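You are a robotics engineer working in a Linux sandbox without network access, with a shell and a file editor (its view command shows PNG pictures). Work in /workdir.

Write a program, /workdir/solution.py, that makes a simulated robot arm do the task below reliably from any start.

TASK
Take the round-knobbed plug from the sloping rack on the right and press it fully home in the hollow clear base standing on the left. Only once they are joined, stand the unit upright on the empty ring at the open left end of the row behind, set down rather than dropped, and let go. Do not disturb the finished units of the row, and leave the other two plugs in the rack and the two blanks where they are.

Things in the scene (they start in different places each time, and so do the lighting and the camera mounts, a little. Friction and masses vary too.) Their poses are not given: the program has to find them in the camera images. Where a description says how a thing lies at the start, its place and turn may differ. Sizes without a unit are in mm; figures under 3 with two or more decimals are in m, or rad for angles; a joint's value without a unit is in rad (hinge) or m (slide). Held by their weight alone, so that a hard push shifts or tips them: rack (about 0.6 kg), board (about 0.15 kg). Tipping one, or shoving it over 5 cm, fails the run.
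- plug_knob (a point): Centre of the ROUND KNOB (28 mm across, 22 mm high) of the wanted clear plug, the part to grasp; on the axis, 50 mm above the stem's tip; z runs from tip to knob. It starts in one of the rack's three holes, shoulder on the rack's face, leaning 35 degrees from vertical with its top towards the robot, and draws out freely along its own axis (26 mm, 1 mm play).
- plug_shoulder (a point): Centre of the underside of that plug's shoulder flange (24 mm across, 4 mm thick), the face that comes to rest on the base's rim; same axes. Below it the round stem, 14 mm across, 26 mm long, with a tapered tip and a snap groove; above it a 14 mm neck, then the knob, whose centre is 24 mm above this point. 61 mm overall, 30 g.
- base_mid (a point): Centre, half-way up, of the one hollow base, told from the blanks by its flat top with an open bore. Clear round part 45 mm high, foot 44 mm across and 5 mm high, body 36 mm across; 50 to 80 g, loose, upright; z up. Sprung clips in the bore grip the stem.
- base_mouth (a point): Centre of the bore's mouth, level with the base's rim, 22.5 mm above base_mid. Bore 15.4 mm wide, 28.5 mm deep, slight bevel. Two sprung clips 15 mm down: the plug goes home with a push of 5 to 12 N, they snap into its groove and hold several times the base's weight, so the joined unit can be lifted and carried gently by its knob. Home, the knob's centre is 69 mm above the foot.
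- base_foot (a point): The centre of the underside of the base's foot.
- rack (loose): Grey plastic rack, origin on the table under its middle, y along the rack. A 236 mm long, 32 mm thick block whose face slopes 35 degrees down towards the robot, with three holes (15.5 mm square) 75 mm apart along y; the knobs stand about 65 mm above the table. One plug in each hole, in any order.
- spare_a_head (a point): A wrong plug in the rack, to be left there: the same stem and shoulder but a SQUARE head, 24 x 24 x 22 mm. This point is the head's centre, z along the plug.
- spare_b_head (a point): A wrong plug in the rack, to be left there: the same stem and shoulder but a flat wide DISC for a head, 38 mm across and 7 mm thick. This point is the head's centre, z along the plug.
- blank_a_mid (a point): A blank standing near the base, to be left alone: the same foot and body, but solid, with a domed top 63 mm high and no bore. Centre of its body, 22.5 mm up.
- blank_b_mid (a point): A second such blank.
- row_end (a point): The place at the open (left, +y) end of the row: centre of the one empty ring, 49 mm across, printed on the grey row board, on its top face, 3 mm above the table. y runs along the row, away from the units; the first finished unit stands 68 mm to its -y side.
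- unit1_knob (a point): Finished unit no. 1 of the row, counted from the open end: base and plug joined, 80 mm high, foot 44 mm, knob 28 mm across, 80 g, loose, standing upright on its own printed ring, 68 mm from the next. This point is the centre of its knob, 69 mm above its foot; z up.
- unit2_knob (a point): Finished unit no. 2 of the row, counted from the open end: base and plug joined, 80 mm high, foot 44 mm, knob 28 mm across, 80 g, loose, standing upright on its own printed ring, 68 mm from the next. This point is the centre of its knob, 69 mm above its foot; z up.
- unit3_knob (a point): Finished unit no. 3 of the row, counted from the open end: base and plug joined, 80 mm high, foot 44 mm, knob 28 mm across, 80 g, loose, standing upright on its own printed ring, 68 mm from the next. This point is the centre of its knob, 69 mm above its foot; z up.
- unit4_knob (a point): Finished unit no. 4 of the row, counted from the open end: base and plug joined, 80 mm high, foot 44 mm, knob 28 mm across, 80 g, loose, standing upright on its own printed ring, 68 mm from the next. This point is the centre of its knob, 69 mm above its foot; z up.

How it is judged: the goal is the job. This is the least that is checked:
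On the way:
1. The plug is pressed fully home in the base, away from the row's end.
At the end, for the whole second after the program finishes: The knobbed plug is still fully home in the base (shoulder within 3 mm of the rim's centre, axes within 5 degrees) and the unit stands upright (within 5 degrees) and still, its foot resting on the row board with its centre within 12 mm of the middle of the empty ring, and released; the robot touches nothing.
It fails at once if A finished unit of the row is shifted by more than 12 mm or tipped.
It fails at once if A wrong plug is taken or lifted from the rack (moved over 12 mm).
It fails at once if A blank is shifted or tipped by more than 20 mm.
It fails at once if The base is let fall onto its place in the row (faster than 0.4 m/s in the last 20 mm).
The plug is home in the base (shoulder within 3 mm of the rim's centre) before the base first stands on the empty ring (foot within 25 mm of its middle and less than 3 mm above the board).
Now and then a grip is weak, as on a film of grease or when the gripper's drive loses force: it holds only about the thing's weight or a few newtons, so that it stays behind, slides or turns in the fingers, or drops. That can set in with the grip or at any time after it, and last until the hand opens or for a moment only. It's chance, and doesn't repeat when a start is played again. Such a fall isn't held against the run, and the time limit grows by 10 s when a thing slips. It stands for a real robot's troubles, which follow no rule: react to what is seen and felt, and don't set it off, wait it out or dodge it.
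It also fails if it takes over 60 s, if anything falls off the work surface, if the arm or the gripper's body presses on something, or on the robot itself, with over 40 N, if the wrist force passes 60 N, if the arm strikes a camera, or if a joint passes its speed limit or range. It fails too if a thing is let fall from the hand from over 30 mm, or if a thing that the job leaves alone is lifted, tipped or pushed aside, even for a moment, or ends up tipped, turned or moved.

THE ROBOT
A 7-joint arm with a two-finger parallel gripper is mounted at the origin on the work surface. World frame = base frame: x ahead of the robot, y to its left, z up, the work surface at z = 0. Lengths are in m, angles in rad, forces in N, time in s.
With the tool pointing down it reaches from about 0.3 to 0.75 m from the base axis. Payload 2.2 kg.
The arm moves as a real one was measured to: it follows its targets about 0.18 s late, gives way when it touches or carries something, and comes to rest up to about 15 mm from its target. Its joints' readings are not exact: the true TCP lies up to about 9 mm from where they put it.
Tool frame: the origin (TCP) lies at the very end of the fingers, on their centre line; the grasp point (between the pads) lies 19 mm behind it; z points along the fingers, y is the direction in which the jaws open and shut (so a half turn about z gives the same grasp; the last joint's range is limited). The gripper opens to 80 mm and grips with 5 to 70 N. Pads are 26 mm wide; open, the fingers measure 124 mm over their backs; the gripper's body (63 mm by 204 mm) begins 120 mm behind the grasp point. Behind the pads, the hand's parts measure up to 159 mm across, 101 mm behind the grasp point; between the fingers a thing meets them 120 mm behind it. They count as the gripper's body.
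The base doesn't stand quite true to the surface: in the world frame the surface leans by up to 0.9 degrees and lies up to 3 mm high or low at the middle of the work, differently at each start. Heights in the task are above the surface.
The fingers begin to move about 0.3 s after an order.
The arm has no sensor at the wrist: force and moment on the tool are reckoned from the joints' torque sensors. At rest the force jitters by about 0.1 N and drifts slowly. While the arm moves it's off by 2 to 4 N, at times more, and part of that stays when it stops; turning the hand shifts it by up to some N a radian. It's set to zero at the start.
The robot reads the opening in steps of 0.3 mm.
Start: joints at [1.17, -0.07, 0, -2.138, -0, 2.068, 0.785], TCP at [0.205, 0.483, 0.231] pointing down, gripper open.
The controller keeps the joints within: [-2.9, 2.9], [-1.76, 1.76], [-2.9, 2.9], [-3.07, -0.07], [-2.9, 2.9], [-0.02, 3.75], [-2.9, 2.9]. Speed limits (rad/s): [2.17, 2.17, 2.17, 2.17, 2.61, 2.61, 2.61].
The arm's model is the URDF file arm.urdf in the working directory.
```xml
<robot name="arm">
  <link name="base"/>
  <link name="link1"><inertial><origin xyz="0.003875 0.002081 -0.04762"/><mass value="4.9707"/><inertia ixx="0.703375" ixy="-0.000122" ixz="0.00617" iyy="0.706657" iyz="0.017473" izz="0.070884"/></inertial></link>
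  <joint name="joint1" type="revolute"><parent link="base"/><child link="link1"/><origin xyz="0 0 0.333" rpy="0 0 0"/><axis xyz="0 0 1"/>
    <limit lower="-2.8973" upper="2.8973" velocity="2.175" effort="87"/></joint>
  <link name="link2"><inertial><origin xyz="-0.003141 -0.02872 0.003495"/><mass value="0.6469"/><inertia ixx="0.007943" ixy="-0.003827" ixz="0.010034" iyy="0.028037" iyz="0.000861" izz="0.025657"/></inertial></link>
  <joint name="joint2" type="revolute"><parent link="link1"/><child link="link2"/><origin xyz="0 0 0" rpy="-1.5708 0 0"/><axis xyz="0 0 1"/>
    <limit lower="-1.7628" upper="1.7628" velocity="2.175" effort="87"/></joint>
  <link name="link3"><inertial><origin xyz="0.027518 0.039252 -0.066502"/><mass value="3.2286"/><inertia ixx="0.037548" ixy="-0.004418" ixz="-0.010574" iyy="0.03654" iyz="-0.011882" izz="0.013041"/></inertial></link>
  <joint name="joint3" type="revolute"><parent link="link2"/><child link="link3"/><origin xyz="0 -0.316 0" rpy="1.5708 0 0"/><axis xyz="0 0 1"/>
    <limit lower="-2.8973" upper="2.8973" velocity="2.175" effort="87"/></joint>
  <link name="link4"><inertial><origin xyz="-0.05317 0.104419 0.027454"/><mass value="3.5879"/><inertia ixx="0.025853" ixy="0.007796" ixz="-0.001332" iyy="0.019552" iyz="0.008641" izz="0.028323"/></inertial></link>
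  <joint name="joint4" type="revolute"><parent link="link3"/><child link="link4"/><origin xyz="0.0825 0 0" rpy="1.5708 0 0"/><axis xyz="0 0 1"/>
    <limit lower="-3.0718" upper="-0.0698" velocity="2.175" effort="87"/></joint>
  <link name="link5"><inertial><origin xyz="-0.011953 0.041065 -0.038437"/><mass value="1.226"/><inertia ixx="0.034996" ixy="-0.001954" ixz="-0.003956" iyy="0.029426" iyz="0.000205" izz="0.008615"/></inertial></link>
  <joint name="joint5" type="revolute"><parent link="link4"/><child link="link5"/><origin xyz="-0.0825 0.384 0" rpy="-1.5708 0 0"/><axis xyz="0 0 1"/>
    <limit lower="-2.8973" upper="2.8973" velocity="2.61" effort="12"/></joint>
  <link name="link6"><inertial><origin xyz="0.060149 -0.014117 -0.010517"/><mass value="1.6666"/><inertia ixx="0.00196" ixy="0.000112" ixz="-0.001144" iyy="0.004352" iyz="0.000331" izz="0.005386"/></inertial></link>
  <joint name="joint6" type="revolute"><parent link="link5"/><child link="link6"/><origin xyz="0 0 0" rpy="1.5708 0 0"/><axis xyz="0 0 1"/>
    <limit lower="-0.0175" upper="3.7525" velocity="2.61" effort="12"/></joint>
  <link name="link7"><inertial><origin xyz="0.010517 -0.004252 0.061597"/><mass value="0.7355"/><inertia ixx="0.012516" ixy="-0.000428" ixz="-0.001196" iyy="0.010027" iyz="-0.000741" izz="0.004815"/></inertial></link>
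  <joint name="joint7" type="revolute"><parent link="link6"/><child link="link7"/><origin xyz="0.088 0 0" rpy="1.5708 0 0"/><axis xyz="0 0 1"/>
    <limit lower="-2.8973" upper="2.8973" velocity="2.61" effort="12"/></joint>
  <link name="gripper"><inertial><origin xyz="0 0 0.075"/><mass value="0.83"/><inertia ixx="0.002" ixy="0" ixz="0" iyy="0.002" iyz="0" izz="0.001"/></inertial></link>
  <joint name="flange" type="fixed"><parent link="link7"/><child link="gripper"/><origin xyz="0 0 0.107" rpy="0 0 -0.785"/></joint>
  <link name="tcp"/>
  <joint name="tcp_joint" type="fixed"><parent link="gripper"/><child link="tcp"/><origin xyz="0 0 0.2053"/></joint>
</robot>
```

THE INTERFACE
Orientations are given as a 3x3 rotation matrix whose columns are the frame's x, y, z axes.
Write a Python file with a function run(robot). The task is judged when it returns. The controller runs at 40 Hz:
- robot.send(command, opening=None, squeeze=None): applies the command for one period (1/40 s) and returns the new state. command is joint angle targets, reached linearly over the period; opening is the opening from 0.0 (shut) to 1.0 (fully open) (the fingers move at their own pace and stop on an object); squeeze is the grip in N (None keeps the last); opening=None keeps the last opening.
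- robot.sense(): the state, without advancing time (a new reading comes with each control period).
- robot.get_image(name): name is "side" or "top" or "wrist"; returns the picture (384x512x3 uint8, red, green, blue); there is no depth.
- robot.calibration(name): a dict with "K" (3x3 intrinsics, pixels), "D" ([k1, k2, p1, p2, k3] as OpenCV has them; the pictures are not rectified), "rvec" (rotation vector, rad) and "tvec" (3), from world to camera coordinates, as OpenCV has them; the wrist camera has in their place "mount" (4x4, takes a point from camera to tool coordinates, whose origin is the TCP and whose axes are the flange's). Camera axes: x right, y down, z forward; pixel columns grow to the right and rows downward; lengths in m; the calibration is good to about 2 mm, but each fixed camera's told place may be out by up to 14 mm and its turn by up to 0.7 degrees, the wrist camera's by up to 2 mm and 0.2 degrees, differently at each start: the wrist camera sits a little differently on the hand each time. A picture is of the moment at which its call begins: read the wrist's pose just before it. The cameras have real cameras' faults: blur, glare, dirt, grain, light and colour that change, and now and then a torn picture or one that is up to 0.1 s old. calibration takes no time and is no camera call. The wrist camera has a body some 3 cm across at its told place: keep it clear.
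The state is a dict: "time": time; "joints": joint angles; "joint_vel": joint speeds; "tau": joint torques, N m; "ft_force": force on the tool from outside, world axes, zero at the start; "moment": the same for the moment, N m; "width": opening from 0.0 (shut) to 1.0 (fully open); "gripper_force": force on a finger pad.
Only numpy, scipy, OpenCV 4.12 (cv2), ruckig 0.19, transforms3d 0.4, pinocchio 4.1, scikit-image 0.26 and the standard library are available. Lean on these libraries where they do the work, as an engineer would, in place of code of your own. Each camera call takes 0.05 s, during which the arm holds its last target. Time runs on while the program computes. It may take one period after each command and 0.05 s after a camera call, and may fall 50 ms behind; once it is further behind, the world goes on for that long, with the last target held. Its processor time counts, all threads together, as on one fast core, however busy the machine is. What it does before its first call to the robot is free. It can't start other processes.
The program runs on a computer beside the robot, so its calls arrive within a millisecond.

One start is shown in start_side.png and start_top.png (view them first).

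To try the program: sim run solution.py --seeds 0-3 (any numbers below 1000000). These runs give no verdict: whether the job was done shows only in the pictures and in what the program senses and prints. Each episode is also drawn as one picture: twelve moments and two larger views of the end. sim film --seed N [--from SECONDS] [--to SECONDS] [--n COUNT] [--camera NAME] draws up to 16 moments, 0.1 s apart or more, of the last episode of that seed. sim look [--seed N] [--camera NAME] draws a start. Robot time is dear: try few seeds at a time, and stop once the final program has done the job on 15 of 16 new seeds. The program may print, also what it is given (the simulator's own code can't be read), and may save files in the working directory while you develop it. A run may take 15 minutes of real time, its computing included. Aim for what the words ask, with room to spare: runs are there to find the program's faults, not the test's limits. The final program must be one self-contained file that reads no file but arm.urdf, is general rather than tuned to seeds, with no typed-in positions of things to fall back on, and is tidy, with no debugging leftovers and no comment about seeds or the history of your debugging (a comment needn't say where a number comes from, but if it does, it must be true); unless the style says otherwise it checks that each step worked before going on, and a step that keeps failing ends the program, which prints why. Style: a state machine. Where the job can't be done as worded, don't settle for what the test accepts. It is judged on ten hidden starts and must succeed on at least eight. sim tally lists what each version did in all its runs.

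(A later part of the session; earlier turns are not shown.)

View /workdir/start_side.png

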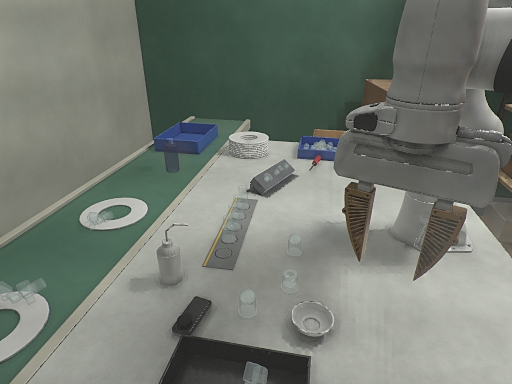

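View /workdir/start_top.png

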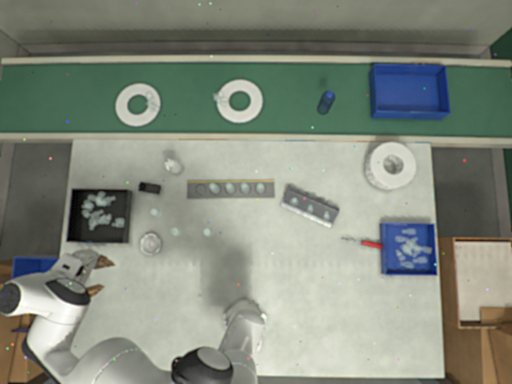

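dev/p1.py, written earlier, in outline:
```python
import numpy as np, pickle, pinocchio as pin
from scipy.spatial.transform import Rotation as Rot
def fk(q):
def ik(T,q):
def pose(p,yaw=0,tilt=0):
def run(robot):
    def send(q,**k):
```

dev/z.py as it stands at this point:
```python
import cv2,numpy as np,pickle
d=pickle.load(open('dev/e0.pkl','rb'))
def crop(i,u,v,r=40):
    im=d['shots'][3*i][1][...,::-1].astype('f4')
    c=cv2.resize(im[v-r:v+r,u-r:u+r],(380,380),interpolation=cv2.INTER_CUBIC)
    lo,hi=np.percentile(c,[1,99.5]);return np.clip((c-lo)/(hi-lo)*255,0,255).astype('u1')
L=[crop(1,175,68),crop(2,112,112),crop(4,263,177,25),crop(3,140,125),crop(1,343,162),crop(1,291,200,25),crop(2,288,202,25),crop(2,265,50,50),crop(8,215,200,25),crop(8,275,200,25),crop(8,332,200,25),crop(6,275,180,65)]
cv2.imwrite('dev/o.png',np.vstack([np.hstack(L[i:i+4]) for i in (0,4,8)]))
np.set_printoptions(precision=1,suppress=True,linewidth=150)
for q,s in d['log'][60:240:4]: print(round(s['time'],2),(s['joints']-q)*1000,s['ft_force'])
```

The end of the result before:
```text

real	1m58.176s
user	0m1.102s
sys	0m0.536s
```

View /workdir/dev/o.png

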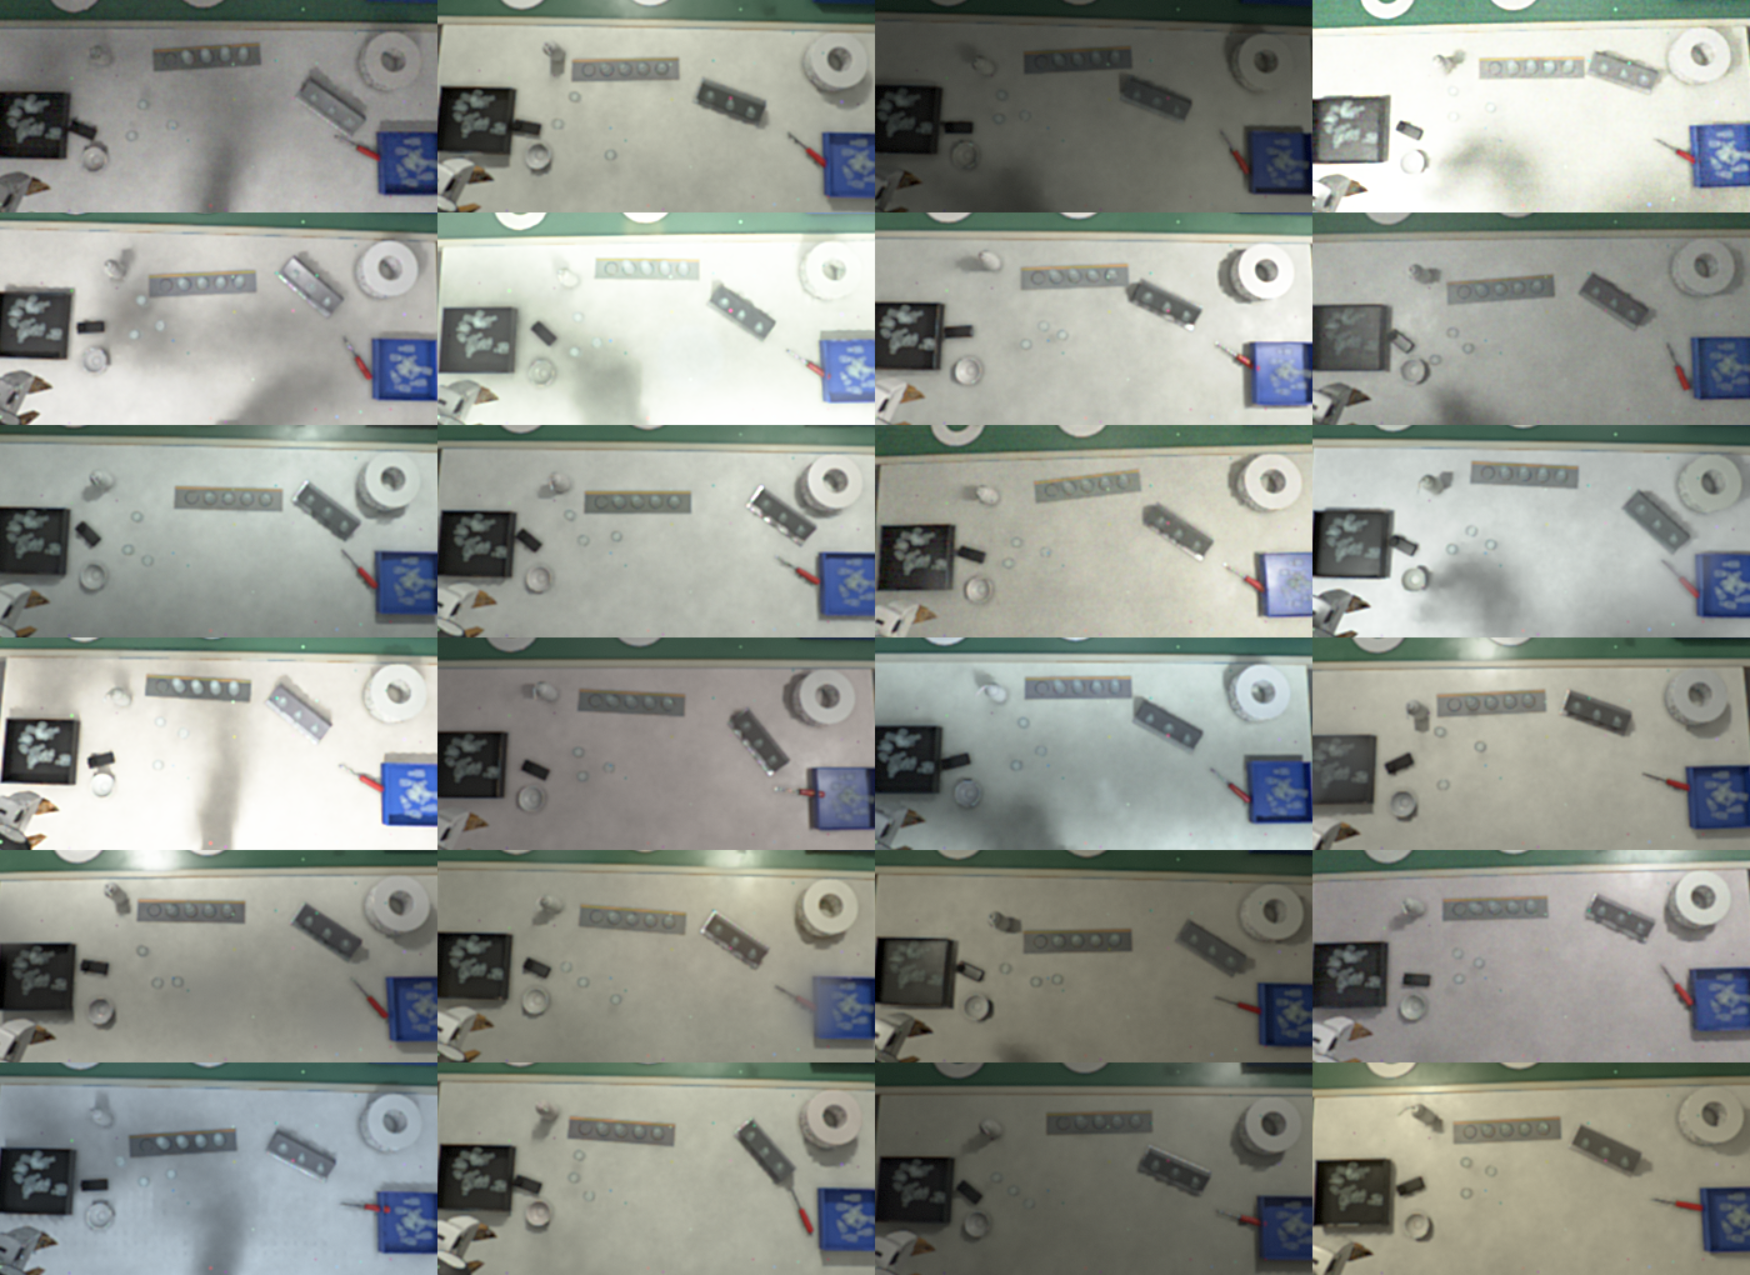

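```bash
cd /workdir; cat > dev/topdet.py <<'E'
import cv2,numpy as np,pickle,time
c=pickle.load(open('dev/c0.pkl','rb'))['top'][0]
def find_slab(im,c,size,height,yaws,side):
    step=0.004;best=(-1e9,)
    g=np.log(cv2.medianBlur(im,3).astype('f4').mean(2)+8)
    hw,hl=int(round(size[0]/2/step)),int(round(size[1]/2/step));b=3
    u,v=np.meshgrid(np.arange(0.3,0.9,step),np.arange(-.7,.7,step),indexing='ij')
    for yaw in yaws:
        X=np.cos(yaw)*u-np.sin(yaw)*v;Y=np.sin(yaw)*u+np.cos(yaw)*v
        P=np.stack([X,Y,0*X+height],-1)@cv2.Rodrigues(c['rvec'])[0].T+c['tvec']
        n=P[...,:2]/P[...,2:];n*=1+c['D'][0]*(n**2).sum(-1,keepdims=True)
        p=(n*np.diag(c['K'])[:2]+c['K'][:2,2]).astype('f4')
        r=cv2.remap(g,p,None,cv2.INTER_LINEAR)
        a=cv2.blur(r,(2*hl-5,2*b-1));e=cv2.blur(r,(2*b-1,2*hw-5))
        sh=lambda m,k,ax:np.roll(m,-k,ax)
        s=np.stack([sh(a,hw+b,0)-sh(a,hw-b,0),sh(a,-hw-b,0)-sh(a,-hw+b,0),sh(e,hl+b,1)-sh(e,hl-b,1),sh(e,-hl-b,1)-sh(e,-hl+b,1)])
        s=s.min(0)+0.25*np.minimum(s,.6).mean(0)
        s[(np.hypot(X,Y)>.8)|(side*Y<-0.05)|(np.abs(Y)>.48)]=-1
        i=np.unravel_index(s.argmax(),s.shape)
        if s[i]>best[0]:best=(s[i],X[i],Y[i],yaw)
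    return best
out=[]
for s in range(30):
    im=cv2.imread(f'dev/top/{s}.png');t=time.time()
    r=find_slab(im,c,(.08,.24),.03,np.radians(np.arange(-70,21,4)),-1)
    b=find_slab(im,c,(.084,.405),.0,np.radians(np.arange(-16,17,2)),1)
    print(s,np.round(r,2),np.round(b,2),round(time.time()-t,2))
    for (sc,x,y,yaw),sz,h in ((r,(.08,.24),.03),(b,(.084,.405),0)):
        P=np.array([[x+np.cos(yaw)*i*sz[0]/2-np.sin(yaw)*j*sz[1]/2,y+np.sin(yaw)*i*sz[0]/2+np.cos(yaw)*j*sz[1]/2,h] for i,j in((1,1),(1,-1),(-1,-1),(-1,1))])
        cv2.polylines(im,[cv2.projectPoints(P,c['rvec'],c['tvec'],c['K'],c['D'])[0].round().astype('i4')],True,(0,0,255))
    out.append(im[130:250,140:400])
cv2.imwrite('dev/o.png',cv2.resize(np.vstack([np.hstack(out[i:i+5]) for i in range(0,30,5)]),None,fx=1.3,fy=1.3))
E
python dev/topdet.py
```

View /workdir/dev/o.png

```text
0 [ 0.28  0.62 -0.27 -0.52] [ 0.22  0.63  0.13 -0.07] 0.24
1 [ 0.31  0.67 -0.03 -0.1 ] [ 0.39  0.68  0.04 -0.07] 0.21
2 [ 0.44  0.56 -0.34 -0.73] [0.47 0.66 0.02 0.  ] 0.21
3 [ 0.37  0.5  -0.29 -0.31] [ 0.2   0.68  0.11 -0.07] 0.21
4 [ 0.47  0.6  -0.33 -0.73] [0.32 0.59 0.03 0.  ] 0.22
5 [ 0.37  0.57 -0.3  -0.52] [0.36 0.63 0.14 0.07] 0.23
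6 [ 0.33  0.68 -0.04  0.03] [0.37 0.69 0.03 0.07] 0.21
7 [ 0.65  0.5  -0.29 -0.31] [0.36 0.64 0.1  0.  ] 0.21
8 [ 0.34  0.52 -0.24 -0.24] [0.42 0.67 0.04 0.03] 0.21
9 [ 0.25  0.62 -0.35 -0.31] [ 0.15  0.65  0.13 -0.07] 0.21
10 [ 0.18  0.63 -0.02  0.03] [0.27 0.63 0.04 0.03] 0.2
11 [ 0.38  0.52 -0.32 -0.66] [ 0.12  0.69  0.02 -0.07] 0.2
12 [ 0.46  0.54 -0.27 -0.59] [0.29 0.66 0.05 0.03] 0.2
13 [ 0.39  0.56 -0.32 -0.59] [0.3  0.61 0.09 0.07] 0.21
14 [ 0.59  0.56 -0.4  -0.73] [ 0.37  0.62 -0.05 -0.03] 0.2
15 [ 0.6   0.55 -0.47 -0.66] [0.41 0.61 0.05 0.  ] 0.2
16 [ 0.4   0.5  -0.31 -0.59] [0.27 0.67 0.   0.14] 0.2
17 [ 0.29  0.53 -0.46 -0.8 ] [ 0.41  0.71  0.01 -0.03] 0.2
18 [ 0.34  0.7  -0.01 -0.1 ] [ 0.35  0.71  0.06 -0.07] 0.2
19 [ 0.56  0.51 -0.38 -0.87] [ 0.38  0.65  0.07 -0.07] 0.2
20 [ 0.47  0.56 -0.28 -0.52] [0.39 0.71 0.04 0.  ] 0.2
21 [ 0.63  0.6  -0.26 -0.31] [0.38 0.65 0.13 0.07] 0.2
22 [ 0.52  0.58 -0.41 -0.52] [ 0.46  0.67  0.08 -0.07] 0.2
23 [ 0.46  0.55 -0.3  -0.73] [ 0.32  0.64  0.07 -0.07] 0.2
24 [ 0.33  0.52 -0.44 -0.73] [0.41 0.55 0.04 0.03] 0.2
25 [ 0.44  0.62 -0.34 -0.45] [0.3  0.68 0.12 0.  ] 0.21
26 [ 0.42  0.55 -0.32 -0.52] [0.44 0.6  0.11 0.07] 0.2
27 [ 0.47  0.55 -0.41 -0.73] [ 0.41  0.64  0.11 -0.07] 0.2
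28 [ 0.52  0.47 -0.3  -0.45] [ 0.32  0.67 -0.04  0.07] 0.21
29 [ 0.42  0.56 -0.29 -0.38] [0.36 0.64 0.07 0.07] 0.22
```

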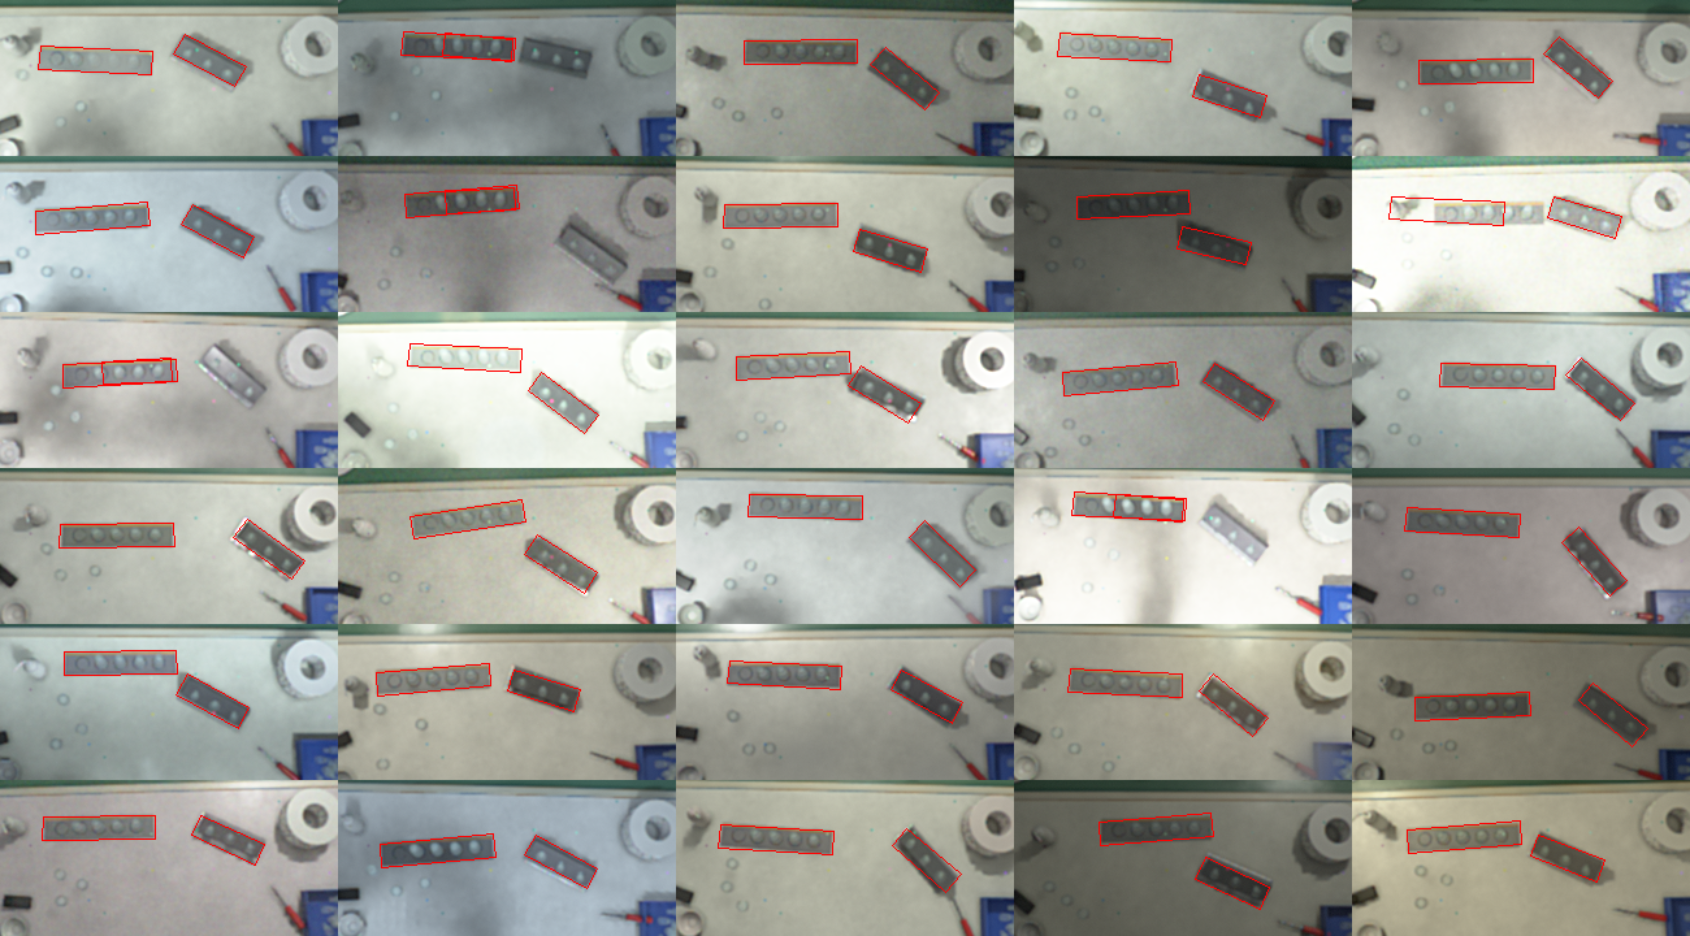

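```bash
cd /workdir; cat > dev/ctl.py <<'E'
import numpy as np,pinocchio as pin,pickle,sys
sys.path.insert(0,'dev')
from p1 import fk,ik,pose,M
D=M.createData();F=M.getFrameId('gripper')
np.set_printoptions(precision=1,suppress=True,linewidth=160)
class Sim:
    def __init__(s,q,P):s.q=q.copy();s.v=np.zeros(7);s.h=[q.copy()]*int(P['dl']/.005);s.last=q.copy();s.P=P
    def send(s,c):
        P=s.P;dt=.005
        J=pin.computeFrameJacobian(M,D,s.q,F,pin.LOCAL_WORLD_ALIGNED)
        K=np.diag(P['Kq'])+J.T@np.diag(np.repeat(P['kx'],3))@J;Dm=np.diag(P['Dq'])+J.T@np.diag(np.repeat(P['dx'],3))@J
        Mm=pin.crba(M,D,s.q);Mm=np.triu(Mm)+np.triu(Mm,1).T+np.eye(7)*.1
        A=Mm/dt+Dm;fr=np.zeros(7);Ai=np.linalg.inv(A);f=P['f']
        for i in range(5):
            s.h.append(s.last+(c-s.last)*(i+1)/5);cc=s.h.pop(0)
            b=Mm@s.v/dt+K@(cc-s.q)-P['b'];v=Ai@(b+fr)
            for it in range(12):
                for j in range(7):
                    n=min(max(fr[j]-v[j]/Ai[j,j],-f[j]),f[j]);v+=Ai[:,j]*(n-fr[j]);fr[j]=n
            s.v=v;s.q=s.q+v*dt
        s.last=c.copy();return s.q.copy()
A=dict(Kq=[10.6,21.5,43,17.6,18,23.4,3.8],Dq=[2.9,4.7,5.1,4.7,2.2,3.1,.72],f=[.34,.89,.49,.93,.39,.41,.29],b=np.array([.2,-.2,.22,-.16,0,.08,-.05]),kx=[322,10.4],dx=[34,1.35],dl=.042)
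B=dict(Kq=[40,30,50,25,35,25,10],Dq=[4,6,5,5,3,2,1],f=[.6,1.2,.7,1.3,.6,.5,.55],b=np.zeros(7),kx=[400,15],dx=[37,2],dl=.06)
if __name__=='__main__':
  d=pickle.load(open('dev/e0.pkl','rb'))
  for P in (A,B):
    s=Sim(d['log'][0][0],P);e=[]
    for c,st in d['log']: e.append(fk(s.send(c))[:3,3]-fk(st['joints'])[:3,3])
    print('model err',1000*np.std(e,0))
  def test(P,kp,ki,lead,ff,e0):
    q=d['log'][0][0].copy();s=Sim(q,P);m=q.copy();I=np.zeros(7);out=[];hist=[q.copy()]*2
    for T,dur in [(pose([0.40,0.28,0.16]),1.8),(pose([.45,.2,.1]),1.),(pose([.452,.198,.1]),.3),(pose([.452,.198,.06]),1.),(pose([.56,-.24,.15],-.5,.61),2.2),(pose([.58,-.25,.1],-.5,.61),1.)]:
        A_=fk(q);w=pin.log3(T[:3,:3]@A_[:3,:3].T);n=int(dur*40);er=[]
        for i in range(1,n+41):
            u=min(i/n,1);u=u**3*(10-15*u+6*u*u);Bm=np.eye(4);Bm[:3,:3]=pin.exp3(w*u)@A_[:3,:3];Bm[:3,3]=A_[:3,3]+u*(T[:3,3]-A_[:3,3]);qn=ik(Bm,q) if i<=n else q;v=(qn-q)*40;q=qn
            hist.append(q.copy());e=hist[-4 if len(hist)>3 else 0]-m
            I=np.clip(I+ki*e/40,-.05,.05)
            J=pin.computeFrameJacobian(M,D,q,F,pin.LOCAL_WORLD_ALIGNED);K=np.diag(A['Kq'])+J.T@np.diag(np.repeat(A['kx'],3))@J
            m=s.send(q+lead*v+kp*e+I+np.linalg.solve(K,ff*np.array(A['f'])*np.clip(e/e0+v/.02,-1,1)))
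            er.append(1000*np.linalg.norm(fk(m)[:3,3]-fk(hist[-3])[:3,3]))
        out.append([max(er),er[n+10],er[n+20],er[n+39]])
    o=np.array(out);return o.max(0),o.mean(0)
  for a in [(0,0,0,0,1),(1,3,.1,0,1),(1,3,.1,.7,.003),(.5,2,.1,.7,.003),(.5,3,.1,.8,.002),(1,4,.1,.6,.002),(2,4,.1,.6,.003),(.5,2,.1,.9,.004)]:
    print(a,test(A,*a),test(B,*a))
E
time OMP_NUM_THREADS=1 python dev/ctl.py
```

```text
model err [1. 1. 1.]
model err [1.1 1.3 1. ]
(0, 0, 0, 0, 1) (array([44.6,  7.3,  6.9,  6.9]), array([26.1,  3.9,  3.5,  3.5])) (array([42.6,  8.7,  8.5,  8.5]), array([26.3,  5.1,  5.1,  5.1]))
(1, 3, 0.1, 0, 1) (array([12.3,  6.5,  5.4,  2.6]), array([8.4, 2.7, 2.3, 1.3])) (array([12.5,  5.1,  5.5,  2.3]), array([8.1, 2.2, 2. , 1. ]))
(1, 3, 0.1, 0.7, 0.003) (array([9.4, 4.5, 1.5, 1.1]), array([6. , 2.1, 0.9, 0.7])) (array([8.1, 2.5, 1.6, 1.2]), array([5.7, 1.7, 1.1, 0.8]))
(0.5, 2, 0.1, 0.7, 0.003) (array([11.2,  5.5,  3.2,  1.6]), array([7.3, 2.5, 1.8, 0.9])) (array([10.6,  5.5,  3.2,  1.9]), array([7.4, 2.6, 1.7, 1.1]))
(0.5, 3, 0.1, 0.8, 0.002) (array([12.3,  6.5,  2. ,  1. ]), array([7.4, 3.4, 1.3, 0.8])) (array([11.8,  5.3,  2.2,  1.2]), array([7.2, 3.3, 1.5, 0.9]))
(1, 4, 0.1, 0.6, 0.002) (array([9.4, 5.5, 1.6, 1.1]), array([6.4, 2.6, 1.2, 0.8])) (array([9.1, 3. , 2.1, 1. ]), array([6.3, 1.8, 1.1, 0.6]))
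(2, 4, 0.1, 0.6, 0.003) (array([6.7, 2.1, 1.5, 1.1]), array([4.5, 1. , 0.8, 0.6])) (array([1623.2,  909.3, 1099.5,  890.8]), array([1065.5,  556.6,  685.1,  609.8]))
(0.5, 2, 0.1, 0.9, 0.004) (array([10.7,  4.7,  2.1,  1.6]), array([6.8, 2.8, 1.5, 1.1])) (array([10.4,  4.5,  2.1,  1.9]), array([7. , 3.1, 1.7, 1.5]))

real	0m13.376s
user	0m12.874s
sys	0m0.128s
```

```bash
cd /workdir; sed -i 's/I=np.clip(I+ki\*e\/40,-.05,.05)/I=np.clip(I+ki*np.clip(e,-.004,.004)\/40*(np.abs(v).max()<.15),-.05,.05)/; s/for a in \[(0,0,0,0,1).*/for a in [(1,3,.1,.7,.003),(1,5,.1,.7,.003),(1,4,.07,.7,.003),(1,4,.12,.8,.002),(.7,4,.08,.85,.002),(1,6,.08,.8,.0015)]:/' dev/ctl.py; OMP_NUM_THREADS=1 python dev/ctl.py
```

```text
model err [1. 1. 1.]
model err [1.1 1.3 1. ]
(1, 3, 0.1, 0.7, 0.003) (array([9.7, 2.9, 1.7, 1.2]), array([6. , 1.8, 1.2, 0.8])) (array([8. , 3. , 1.9, 1. ]), array([5.5, 1.5, 1. , 0.6]))
(1, 5, 0.1, 0.7, 0.003) (array([10. ,  3.7,  2.2,  0.8]), array([6.3, 2.3, 1.2, 0.5])) (array([8.3, 4. , 2.1, 0.9]), array([5.6, 2. , 1.1, 0.5]))
(1, 4, 0.07, 0.7, 0.003) (array([12.4,  3.1,  1.8,  1. ]), array([7.6, 2. , 1.2, 0.7])) (array([10. ,  3.5,  2. ,  1. ]), array([6.7, 1.7, 1.1, 0.5]))
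(1, 4, 0.12, 0.8, 0.002) (array([8.3, 3.6, 1.3, 0.6]), array([5.5, 1.7, 0.9, 0.5])) (array([8.3, 3.1, 1.7, 0.6]), array([5.3, 1.7, 0.9, 0.4]))
(0.7, 4, 0.08, 0.85, 0.002) (array([11.3,  4.3,  1.4,  0.5]), array([7.1, 1.7, 0.6, 0.3])) (array([11. ,  4.5,  1.3,  0.8]), array([6.8, 2.1, 0.8, 0.6]))
(1, 6, 0.08, 0.8, 0.0015) (array([11.6,  4.5,  1.5,  0.7]), array([6.5, 2. , 0.9, 0.5])) (array([8.5, 4.2, 2. , 0.6]), array([5.9, 2. , 0.9, 0.3]))
```

```bash
cd /workdir; cat > dev/a_arm.py <<'E'
# ---------------------------------------------------------------- geometry

def frame(position, yaw=0.0, tilt=0.0):
    """Pose turned by yaw about the vertical, its z axis leaning back by tilt."""
    T = np.eye(4)
    T[:3, :3] = Rotation.from_euler("ZY", [yaw, -tilt]).as_matrix()
    T[:3, 3] = position
    return T


def hand_pose(position, yaw=0.0, tilt=0.0):
    """Tool pose with the fingers down, swung forward by tilt; the camera is on the yaw side."""
    return frame(position, yaw, tilt) @ np.diag([1.0, -1.0, -1.0, 1.0])


def shift(x=0.0, y=0.0, z=0.0):
    return frame([x, y, z])


def apply(T, points):
    return np.asarray(points) @ T[:3, :3].T + T[:3, 3]


# ---------------------------------------------------------------- arm

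class Arm:
    """Cartesian moves, with an outer loop that takes out the joints' lag and friction."""

    LEAD, GAIN, INTEGRAL_GAIN = 0.11, 0.8, 4.0
    JOINT_STIFFNESS = np.diag([10.6, 21.5, 43.0, 17.6, 18.0, 23.4, 3.8])
    TOOL_STIFFNESS = np.diag([322.0] * 3 + [10.4] * 3)
    FRICTION = 0.8 * np.array([0.34, 0.89, 0.49, 0.93, 0.39, 0.41, 0.29])
    JOINT_SPEED = 1.2

    def __init__(self, robot):
        self.robot = robot
        self.model = pin.buildModelFromUrdf("arm.urdf")
        self.data = self.model.createData()
        self.tcp = self.model.getFrameId("tcp")
        self.flange = self.model.getFrameId("gripper")
        self.state = robot.sense()
        self.q = np.array(self.state["joints"])
        self.due = deque([self.q] * 3, maxlen=3)
        self.integral = np.zeros(7)
        self.forces = deque([self.state["ft_force"]], maxlen=3)
        self.watch = None

    def fk(self, q):
        pin.framesForwardKinematics(self.model, self.data, q)
        return self.data.oMf[self.tcp].homogeneous.copy()

    def jacobian(self, q, frame_id):
        return pin.computeFrameJacobian(self.model, self.data, q, frame_id, pin.LOCAL_WORLD_ALIGNED)

    def ik(self, T, q):
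        """Joints near q that give T, with the elbow drawn gently back to upright."""
        for _ in range(2):
            now, J = self.fk(q), self.jacobian(q, self.tcp)
            error = np.r_[T[:3, 3] - now[:3, 3], pin.log3(T[:3, :3] @ now[:3, :3].T)]
            inverse = J.T @ np.linalg.inv(J @ J.T + 1e-5 * np.eye(6))
            dq = inverse @ error
            q = q + dq - (np.eye(7) - inverse @ J)[:, 2] * q[2] * 4 * np.linalg.norm(dq)
        return q

    @property
    def pose(self):
        return self.fk(np.array(self.state["joints"]))

    @property
    def target(self):
        return self.fk(self.q)

    @property
    def force(self):
        return np.mean(self.forces, axis=0)

    @property
    def gap(self):
        return self.state["width"] * MAX_GAP

    def step(self, q=None, **grip):
        q = self.q if q is None else q
        speed = (q - self.q) / DT
        error = self.due[0] - self.state["joints"]
        if np.abs(speed).max() < 0.15:
            self.integral += self.INTEGRAL_GAIN * DT * np.clip(error, -0.004, 0.004)
            self.integral = np.clip(self.integral, -0.05, 0.05)
        J = self.jacobian(q, self.flange)
        stiffness = self.JOINT_STIFFNESS + J.T @ self.TOOL_STIFFNESS @ J
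        friction = self.FRICTION * np.clip(error / 0.002 + speed / 0.02, -1, 1)
        command = q + self.LEAD * speed + self.GAIN * error + self.integral + np.linalg.solve(stiffness, friction)
        self.state = self.robot.send(command, **grip)
        self.forces.append(self.state["ft_force"])
        self.q = q
        self.due.append(q)
        if self.watch:
            self.watch()

    def wait(self, seconds, **grip):
        for _ in range(round(seconds / DT)):
            self.step(**grip)

    def path(self, goal, steps):
        start, q, path = self.target, self.q, []
        turn = pin.log3(goal[:3, :3] @ start[:3, :3].T)
        for u in np.linspace(0, 1, steps + 1)[1:]:
            s = u ** 3 * (10 - 15 * u + 6 * u * u)
            T = start + s * (goal - start)
            T[:3, :3] = pin.exp3(s * turn) @ start[:3, :3]
            q = self.ik(T, q)
            path.append(q)
        return np.array(path)

    def move(self, goal, pace=1.0, **grip):
        """Straight minimum-jerk move, timed by its length and by the joint speeds it needs."""
        length = np.linalg.norm(goal[:3, 3] - self.target[:3, 3])
        steps = int((0.2 + 2.0 * np.sqrt(length)) / pace / DT)
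        path = self.path(goal, steps)
        excess = np.abs(np.diff(path, axis=0)).max() / DT / self.JOINT_SPEED
        if excess > 1:
            path = self.path(goal, int(steps * excess) + 1)
        for q in path:
            self.step(q, **grip)

    def settle(self, tolerance=0.0007, timeout=1.0):
        for _ in range(round(timeout / DT)):
            self.step()
            off = np.linalg.norm(self.pose[:3, 3] - self.target[:3, 3])
            if off < tolerance and np.abs(self.state["joint_vel"]).max() < 0.015:
                return
E
cat > dev/head.py <<'E'
from collections import deque
import cv2, pickle, time
import numpy as np
import pinocchio as pin
from scipy.spatial.transform import Rotation
DT=.025;MAX_GAP=.08
E
(cat dev/head.py dev/a_arm.py; sed -n '3,19p' dev/topdet.py | sed 's/(side\*Y<-0.05)/(side*Y<(-0.1 if side>0 else .15))/; s/>.48/>.55/'; cat <<'E'
    return best
def run(robot):
    arm=Arm(robot);shots=[];log=[]
    arm.watch=lambda:log.append((arm.q,arm.state))
    cal={n:robot.calibration(n) for n in ['side','top','wrist']}
    top=robot.get_image('top');side=robot.get_image('side')
    r=find_slab(top,cal['top'],(.08,.24),.03,np.radians(np.arange(-70,21,4)),-1)
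    def look(T):
        t0=arm.state['time'];arm.move(T);t1=arm.state['time'];arm.settle(.002,.6)
        print(round(t1-t0,2),round(arm.state['time']-t1,2),np.round(1000*(arm.pose-T)[:3,3],1),np.round(arm.force,1))
        for i in range(3):
            s=robot.sense();shots.append((arm.fk(s['joints']),robot.get_image('wrist'),s['time']))
        arm.state=robot.sense()
    look(hand_pose([.35,.36,.12],.3,.26))
    look(hand_pose([.38,.16,.11],.3,.26))
    look(hand_pose([.48,.20,.12],0,.26))
    R=frame([r[1],r[2],0],r[3])
    look(R@hand_pose([-.07,.05,.13],0,.15))
    look(R@hand_pose([-.10,-.05,.11],0,.45))
    look(R@hand_pose([-.10,.0,.09],0,.61))
    pickle.dump(dict(cal=cal,top=top,side=side,log=log,shots=shots,rack=r),open(f'dev/g_{time.time():.0f}.pkl','wb'))
E
) > dev/p2.py; sim run dev/p2.py --seeds 1; ls dev
```

```text
seed 1: stopped at 5.16 s: the program stopped with an error, or used up its computing time (5.16 s, 0.13 s of it while the program computed)
  peaks (forces smoothed over 0.04 s; joint_speed as a share of its limit): {'wrist_N': 2.32, 'joint_speed': 0.46}
  printed:
    Traceback (most recent call last):
      File "/workdir/dev/p2.py", line 170, in run
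        R=frame([r[1],r[2],0],r[3])
                 ~^^^
    IndexError: tuple index out of range
    1.46 0.28 [-0.5  1.1  0.6] [-3.  -0.5 -1. ]
    1.07 0.45 [-1.3  1.1 -0.9] [-3.5 -0.  -0.3]
    0.85 0.6 [-0.8  0.3 -0.6] [-4.1 -0.2 -0.5]
seed 1 drawn, picture: /workdir/pics/film_3_1.png
1 run
a_arm.py
c0.pkl
ctl.py
e0.pkl
head.py
ident.py
m_side.png
m_top.png
m_wrist.png
o.png
p0.py
p1.py
p2.py
rect.py
top
topdet.py
z.py
```

```bash
cd /workdir; python - <<'E'
s=open('dev/p2.py').read()
i=s.index('def find_slab');print(s[i:s.index('def run')][-400:])
s=s.replace("    return best\n","        i=np.unravel_index(s.argmax(),s.shape)\n        if s[i]>best[0]:best=(s[i],X[i],Y[i],yaw)\n    return best\n")
open('dev/p2.py','w').write(s)
E
python -c "
import sys,pickle;sys.path.insert(0,'dev');import p2,numpy as np
c,im=pickle.load(open('dev/c0.pkl','rb'))['top'];print(p2.find_slab(im,c,(.08,.24),.03,np.radians(np.arange(-70,21,4)),-1))" && for s in 1 4 5 8 9 10; do sim run dev/p2.py --seeds $s; mv dev/g_*.pkl dev/g$s.pkl; done
python -c "
import cv2,numpy as np,pickle
for k,ss in enumerate([(0,3,6),(9,12,15)]):
  rows=[np.hstack([pickle.load(open(f'dev/g{s}.pkl','rb'))['shots'][i][1][:300,:,::-1] for i in ss]) for s in (1,4,5,8,9,10)]
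  cv2.imwrite(f'dev/o{k}.png',np.vstack(rows))
"
```

View /workdir/dev/o0.png

View /workdir/dev/o1.png

```text
));e=cv2.blur(r,(2*b-1,2*hw-5))
        sh=lambda m,k,ax:np.roll(m,-k,ax)
        s=np.stack([sh(a,hw+b,0)-sh(a,hw-b,0),sh(a,-hw-b,0)-sh(a,-hw+b,0),sh(e,hl+b,1)-sh(e,hl-b,1),sh(e,-hl-b,1)-sh(e,-hl+b,1)])
        s=s.min(0)+0.25*np.minimum(s,.6).mean(0)
        s[(np.hypot(X,Y)>.8)|(side*Y<(-0.1 if side>0 else .15))|(np.abs(Y)>.55)]=-1
        i=np.unravel_index(s.argmax(),s.shape)
    return best

(np.float32(0.27890146), np.float64(0.6234331729582813), np.float64(-0.27218206931238215), np.float64(-0.5235987755982988))
seed 1: stopped at 15.18 s: the arm or the gripper's body pressed on something with over 40 N (15.18 s, 0.18 s of it while the program computed)
  peaks (forces smoothed over 0.04 s; joint_speed as a share of its limit): {'wrist_N': 45.01, 'joint_speed': 0.46}
  printed:
    1.45 0.28 [-0.5  1.1  0.6] [-2.9 -0.5 -1. ]
    1.08 0.45 [-1.3  1.1 -0.9] [-3.5 -0.1 -0.3]
    0.85 0.6 [-0.8  0.3 -0.6] [-4.1 -0.2 -0.4]
seed 1 drawn, picture: /workdir/pics/film_4_1.png
1 run
seed 4: ran (13.12 s, 0.38 s of it while the program computed)
  peaks (forces smoothed over 0.04 s; joint_speed as a share of its limit): {'wrist_N': 2.48, 'joint_speed': 0.52}
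  printed:
    1.63 0.28 [-0.5  1.1  0.6] [ 0.1  2.6 -1.2]
    1.08 0.45 [-1.3  1.1 -0.9] [2.6 2.6 0.5]
    0.85 0.38 [0.  0.8 1.8] [ 2.1  4.4 -0.9]
    1.5 0.53 [-0.2 -0.4  1.3] [3.2 4.9 0.1]
    0.92 0.6 [-0.8  0.4 -0.8] [ 2.4  4.3 -1.4]
    2.62 0.03 [-0.5  0.8 -0.1] [ 1.3  5.5 -1.5]
seed 4 drawn, picture: /workdir/pics/film_5_4.png
1 run
seed 5: ran (17.48 s, 0.38 s of it while the program computed)
  peaks (forces smoothed over 0.04 s; joint_speed as a share of its limit): {'wrist_N': 2.4, 'joint_speed': 0.49}
  printed:
    1.53 0.27 [-0.5  1.1  0.7] [ 0.6 -1.3 -0.1]
    1.08 0.45 [-1.3  1.1 -0.9] [ 1.2 -2.4 -0.4]
    0.85 0.6 [-0.8  0.3 -0.6] [2.7 0.2 1.1]
    1.5 0.35 [0.8 1.4 1.1] [ 2.5 -2.2 -0.8]
    0.93 0.4 [-1.2  0.1 -0.6] [ 2.8 -0.6  0.6]
    6.95 0.2 [-1.2 -1.6  0.1] [ 0.6  0.3 -0.3]
seed 5 drawn, picture: /workdir/pics/film_6_5.png
1 run
seed 8: stopped at 15.02 s: the arm or the gripper's body pressed on something with over 40 N (15.02 s, 0.13 s of it while the program computed)
  peaks (forces smoothed over 0.04 s; joint_speed as a share of its limit): {'wrist_N': 44.98, 'joint_speed': 0.46}
  printed:
    1.39 0.28 [-0.5  1.1  0.7] [-1.2  4.5 -1.3]
    1.08 0.45 [-1.3  1.1 -0.9] [-1.   3.7 -0.9]
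    0.85 0.38 [0.  0.8 1.8] [-1.7  5.8 -1.1]
seed 8 drawn, picture: /workdir/pics/film_7_8.png
1 run
seed 9: stopped at 15.12 s: the arm or the gripper's body pressed on something with over 40 N (15.12 s, 0.23 s of it while the program computed)
  peaks (forces smoothed over 0.04 s; joint_speed as a share of its limit): {'wrist_N': 45.02, 'joint_speed': 0.46}
  printed:
    1.46 0.28 [-0.5  1.1  0.7] [-2.2 -1.6 -2.2]
    1.07 0.45 [-1.3  1.1 -0.9] [-1.  -2.  -2.7]
    0.85 0.38 [0.  0.8 1.8] [-1.9 -3.  -1.1]
seed 9 drawn, picture: /workdir/pics/film_8_9.png
1 run
seed 10: stopped at 16.05 s: the arm or the gripper's body pressed on something with over 40 N (16.05 s, 0.3 s of it while the program computed)
  peaks (forces smoothed over 0.04 s; joint_speed as a share of its limit): {'wrist_N': 46.11, 'joint_speed': 0.46}
  printed:
    1.57 0.28 [-0.5  1.1  0.7] [1.2 1.  0.4]
    1.08 0.45 [-1.4  1.1 -0.9] [1.1 1.4 0.8]
    0.85 0.6 [-0.8  0.3 -0.6] [ 0.7  1.5 -0.4]
seed 10 drawn, picture: /workdir/pics/film_9_10.png
1 run
mv: cannot stat 'dev/g_*.pkl': No such file or directory
mv: cannot stat 'dev/g_*.pkl': No such file or directory
mv: cannot stat 'dev/g_*.pkl': No such file or directory
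mv: cannot stat 'dev/g_*.pkl': No such file or directory
Traceback (most recent call last):
  File "<string>", line 4, in <module>
    rows=[np.hstack([pickle.load(open(f'dev/g{s}.pkl','rb'))['shots'][i][1][:300,:,::-1] for i in ss]) for s in (1,4,5,8,9,10)]
                                 ~~~~^^^^^^^^^^^^^^^^^^^^^^
FileNotFoundError: [Errno 2] No such file or directory: 'dev/g1.pkl'
```

```text
The path /workdir/dev/o0.png does not exist. Please provide a valid path.
```

```text
The path /workdir/dev/o1.png does not exist. Please provide a valid path.
```

```bash
cd /workdir; python - <<'E'
import pickle,numpy as np
np.set_printoptions(precision=2,suppress=True)
for s in (4,5):
    d=pickle.load(open(f'dev/g{s}.pkl','rb'));print(d['rack'])
    for T,_,t in d['shots'][::3]:print(t,T[:3,3],T[:3,2])
    for q,st in d['log'][200::25]:print(round(st['time'],1),q)
E
```

View /workdir/pics/film_4_1.png

```text
(np.float32(0.461168), np.float64(0.5964291203208189), np.float64(-0.3086232402677006), np.float64(-0.6632251157578453))
1.9083 [0.35 0.36 0.12] [ 0.25  0.08 -0.97]
3.5833 [0.38 0.16 0.11] [ 0.24  0.08 -0.97]
4.9583 [0.48 0.2  0.12] [ 0.26  0.   -0.97]
7.1333 [ 0.57 -0.23  0.13] [ 0.12 -0.09 -0.99]
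8.8083 [ 0.49 -0.29  0.11] [ 0.34 -0.27 -0.9 ]
11.6083 [ 0.52 -0.25  0.09] [ 0.45 -0.35 -0.82]
5.9 [ 0.13 -0.04 -0.17 -2.47 -0.12  2.62  1.2 ]
6.5 [-0.22  0.2  -0.14 -2.11 -0.02  2.46  1.11]
7.1 [-0.22  0.21 -0.14 -2.11 -0.02  2.46  1.11]
7.9 [-0.42  0.04 -0.09 -2.51 -0.27  2.93  1.2 ]
8.5 [-0.48  0.02 -0.1  -2.59 -0.42  3.05  1.28]
9.3 [-0.48  0.03 -0.09 -2.59 -0.44  3.06  1.3 ]
9.9 [-0.52  0.05 -0.08 -2.57 -0.78  3.1   1.62]
10.6 [-0.56  0.11 -0.05 -2.47 -1.47  3.12  2.3 ]
11.2 [-0.56  0.13 -0.   -2.42 -1.8   3.09  2.66]
(np.float32(0.3733407), np.float64(0.5518639535766281), np.float64(-0.3001435935394485), np.float64(-0.5235987755982988))
1.8083 [0.35 0.36 0.12] [ 0.25  0.08 -0.97]
3.4833 [0.38 0.16 0.11] [ 0.24  0.08 -0.97]
5.0833 [0.48 0.2  0.12] [ 0.26  0.   -0.97]
7.0833 [ 0.52 -0.22  0.13] [ 0.13 -0.08 -0.99]
8.5583 [ 0.44 -0.29  0.11] [ 0.37 -0.22 -0.9 ]
15.8583 [ 0.46 -0.25  0.09] [ 0.49 -0.29 -0.82]
5.8 [ 0.31 -0.13 -0.11 -2.6  -0.19  2.68  1.28]
6.4 [-0.16  0.02 -0.19 -2.36 -0.03  2.54  0.94]
7.0 [-0.22  0.06 -0.18 -2.31 -0.01  2.52  0.92]
7.8 [-0.44 -0.06 -0.1  -2.62 -0.    2.93  0.77]
8.4 [-0.46 -0.07 -0.1  -2.72  0.22  3.1   0.53]
9.2 [-0.46 -0.07 -0.1  -2.72  0.22  3.1   0.53]
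9.8 [-0.45 -0.06 -0.1  -2.72  0.23  3.11  0.52]
10.5 [-0.44 -0.06 -0.09 -2.73  0.27  3.14  0.5 ]
11.1 [-0.41 -0.05 -0.09 -2.74  0.34  3.18  0.46]
11.7 [-0.31 -0.03 -0.12 -2.73  0.64  3.23  0.23]
12.3 [-0.31  0.02  0.   -2.61  1.36  3.25 -0.39]
13.0 [-0.24  0.08 -0.07 -2.45  2.08  3.27 -1.11]
13.6 [-0.06  0.1  -0.3  -2.38  2.55  3.25 -1.62]
14.2 [ 0.03  0.11 -0.43 -2.36  2.77  3.23 -1.85]
14.8 [ 0.06  0.11 -0.47 -2.36  2.86  3.22 -1.96]
15.5 [ 0.06  0.11 -0.48 -2.36  2.88  3.22 -1.98]
```

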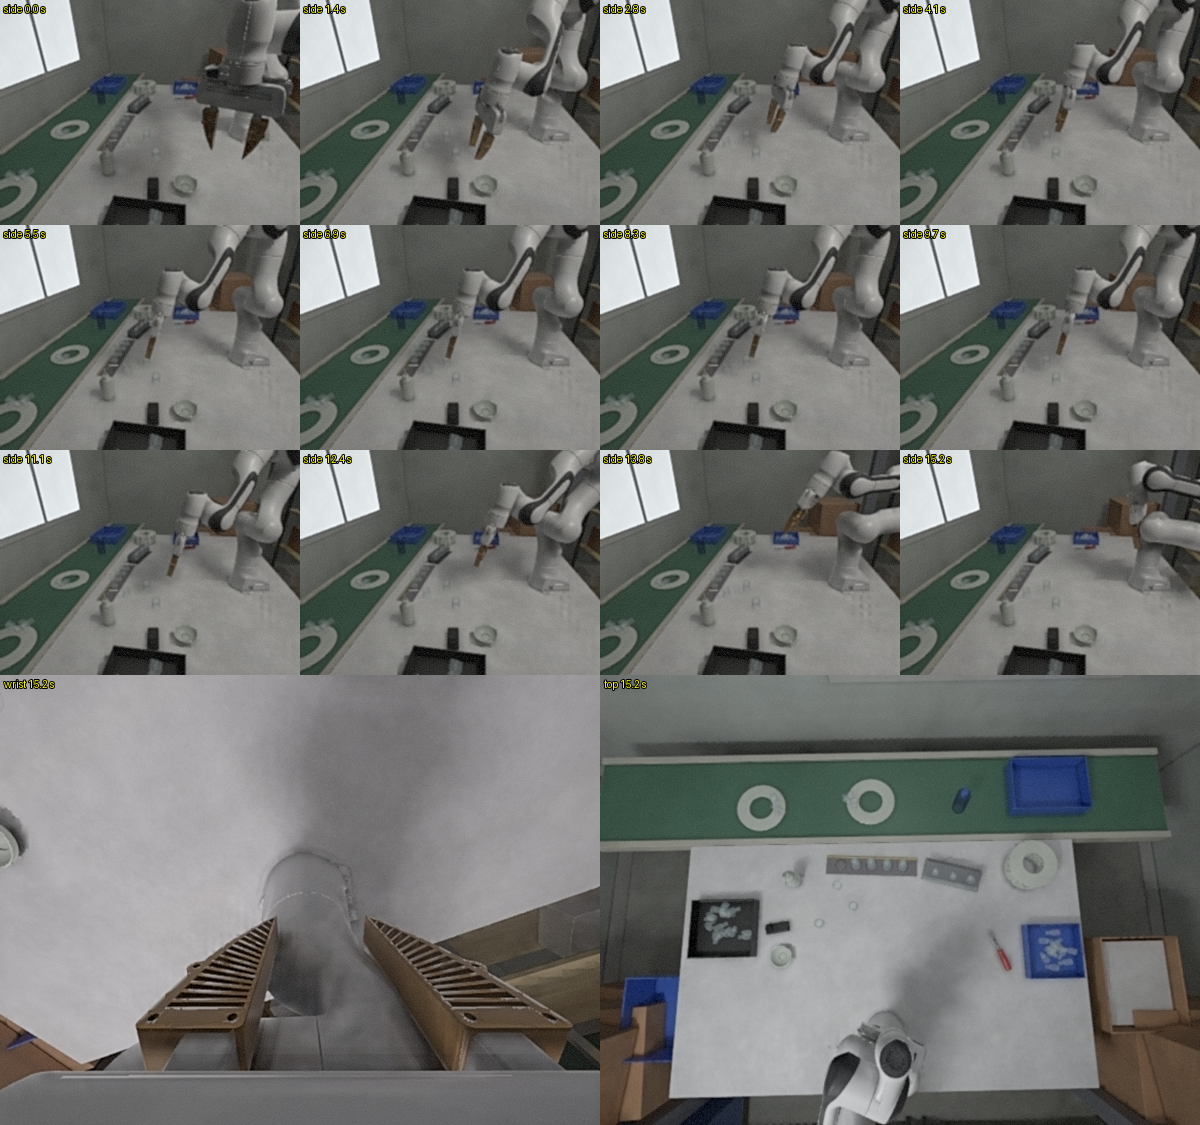

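```bash
cd /workdir; python - <<'E'
import re
s=open('dev/a_arm.py').read()
i=s.index('    def ik(');j=s.index('    @property')
s=s[:i]+'''    def ik(self, T, q, rounds=3, relax=0.0):
        """Joints near q that give T; relax draws the elbow upright and untwists the forearm."""
        for _ in range(rounds):
            now, J = self.fk(q), self.jacobian(q, self.tcp)
            error = np.r_[T[:3, 3] - now[:3, 3], pin.log3(T[:3, :3] @ now[:3, :3].T)]
            inverse = J.T @ np.linalg.inv(J @ J.T + 1e-5 * np.eye(6))
            dq = inverse @ error - relax * (np.eye(7) - inverse @ J) @ (q * [0, 0, 1, 0, 1, 0, 0])
            q = q + dq * min(1.0, 0.3 / (np.abs(dq).max() + 1e-9))
        return q

'''+s[j:]
i=s.index('    def path(');j=s.index('    def settle')
s=s[:i]+'''    def plan(self, goal, pace):
        """Joint path of a straight minimum-jerk move, timed by its length and its joint speeds."""
        start = self.target
        length = np.linalg.norm(goal[:3, 3] - start[:3, 3])
        turn = pin.log3(goal[:3, :3] @ start[:3, :3].T)
        end = self.ik(goal, self.q, 20, relax=0.5 if length > 0.1 else 0.0)
        knots, path = np.linspace(0, 1, 13), []
        for s in knots:
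            T = start + s * (goal - start)
            T[:3, :3] = pin.exp3(s * turn) @ start[:3, :3]
            path.append(self.ik(T, self.q + s * (end - self.q)))
        sweep = np.abs(np.diff(path, axis=0)).max() / knots[1]
        inside = (self.model.lowerPositionLimit + 0.08 < path) & (path < self.model.upperPositionLimit - 0.08)
        if not inside.all() or sweep > 4 or np.abs(self.fk(path[-1]) - goal).max() > 0.002:
            raise Abort(f"the arm cannot reach {goal[:3, 3].round(3)}")
        duration = max((0.2 + 2.0 * np.sqrt(length)) / pace, 1.875 * sweep / self.JOINT_SPEED)
        u = np.linspace(0, 1, int(duration / DT) + 2)[1:]
        return CubicSpline(knots, path)(u ** 3 * (10 - 15 * u + 6 * u * u))

    def move(self, goal, pace=1.0, **grip):
        for q in self.plan(goal, pace):
            self.step(q, **grip)

'''+s[j:]
open('dev/a_arm.py','w').write(s)
p=open('dev/p2.py').read()
open('dev/head.py','a').write('from scipy.interpolate import CubicSpline\nclass Abort(Exception):pass\n')
open('dev/p2.py','w').write(open('dev/head.py').read()+s+'\n'+p[p.index('def find_slab'):].replace("    def look(T)","    print(r)\n    def look(T)"))
E
cat > dev/kin.py <<'E'
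import sys;sys.path.insert(0,'dev')
from p2 import *
np.set_printoptions(precision=2,suppress=True)
class R:
    q=np.array([1.17,-0.07,0,-2.138,0,2.068,.785])
    def sense(s):return dict(joints=s.q,ft_force=np.zeros(3))
c=pickle.load(open('dev/c0.pkl','rb'))['top'][0]
for s in range(30):
    r=find_slab(cv2.imread(f'dev/top/{s}.png'),c,(.08,.24),.03,np.radians(np.arange(-70,21,4)),-1)
    a=Arm(R());F=frame([r[1],r[2],0],r[3]);o=[]
    for T in [hand_pose([.35,.36,.12],.3,.26),hand_pose([.48,.20,.12],0,.26),F@hand_pose([-.07,.05,.13],0,.15),F@hand_pose([-.10,-.05,.11],0,.45),F@hand_pose([-.10,.0,.09],0,.61),F@hand_pose([-.02,.075,.05],0,.61),hand_pose([.48,.20,.12])]:
        P=a.plan(T,1);a.q=P[-1];o.append(len(P)/40)
        if len(o)==5:qq=a.q
    print(s,np.array(r),np.array(o),qq)
E
python dev/kin.py
```

```text
0 [ 0.28  0.62 -0.27 -0.52] [1.65 1.12 1.5  1.   2.15 1.48 2.42] [ 0.58  0.29 -1.08 -2.61 -0.7   3.43  1.64]
Traceback (most recent call last):
  File "/workdir/dev/kin.py", line 12, in <module>
    P=a.plan(T,1);a.q=P[-1];o.append(len(P)/40)
  File "/workdir/dev/p2.py", line 125, in plan
    raise Abort(f"the arm cannot reach {goal[:3, 3].round(3)}")
p2.Abort: the arm cannot reach [ 0.54 -0.27  0.09]
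```

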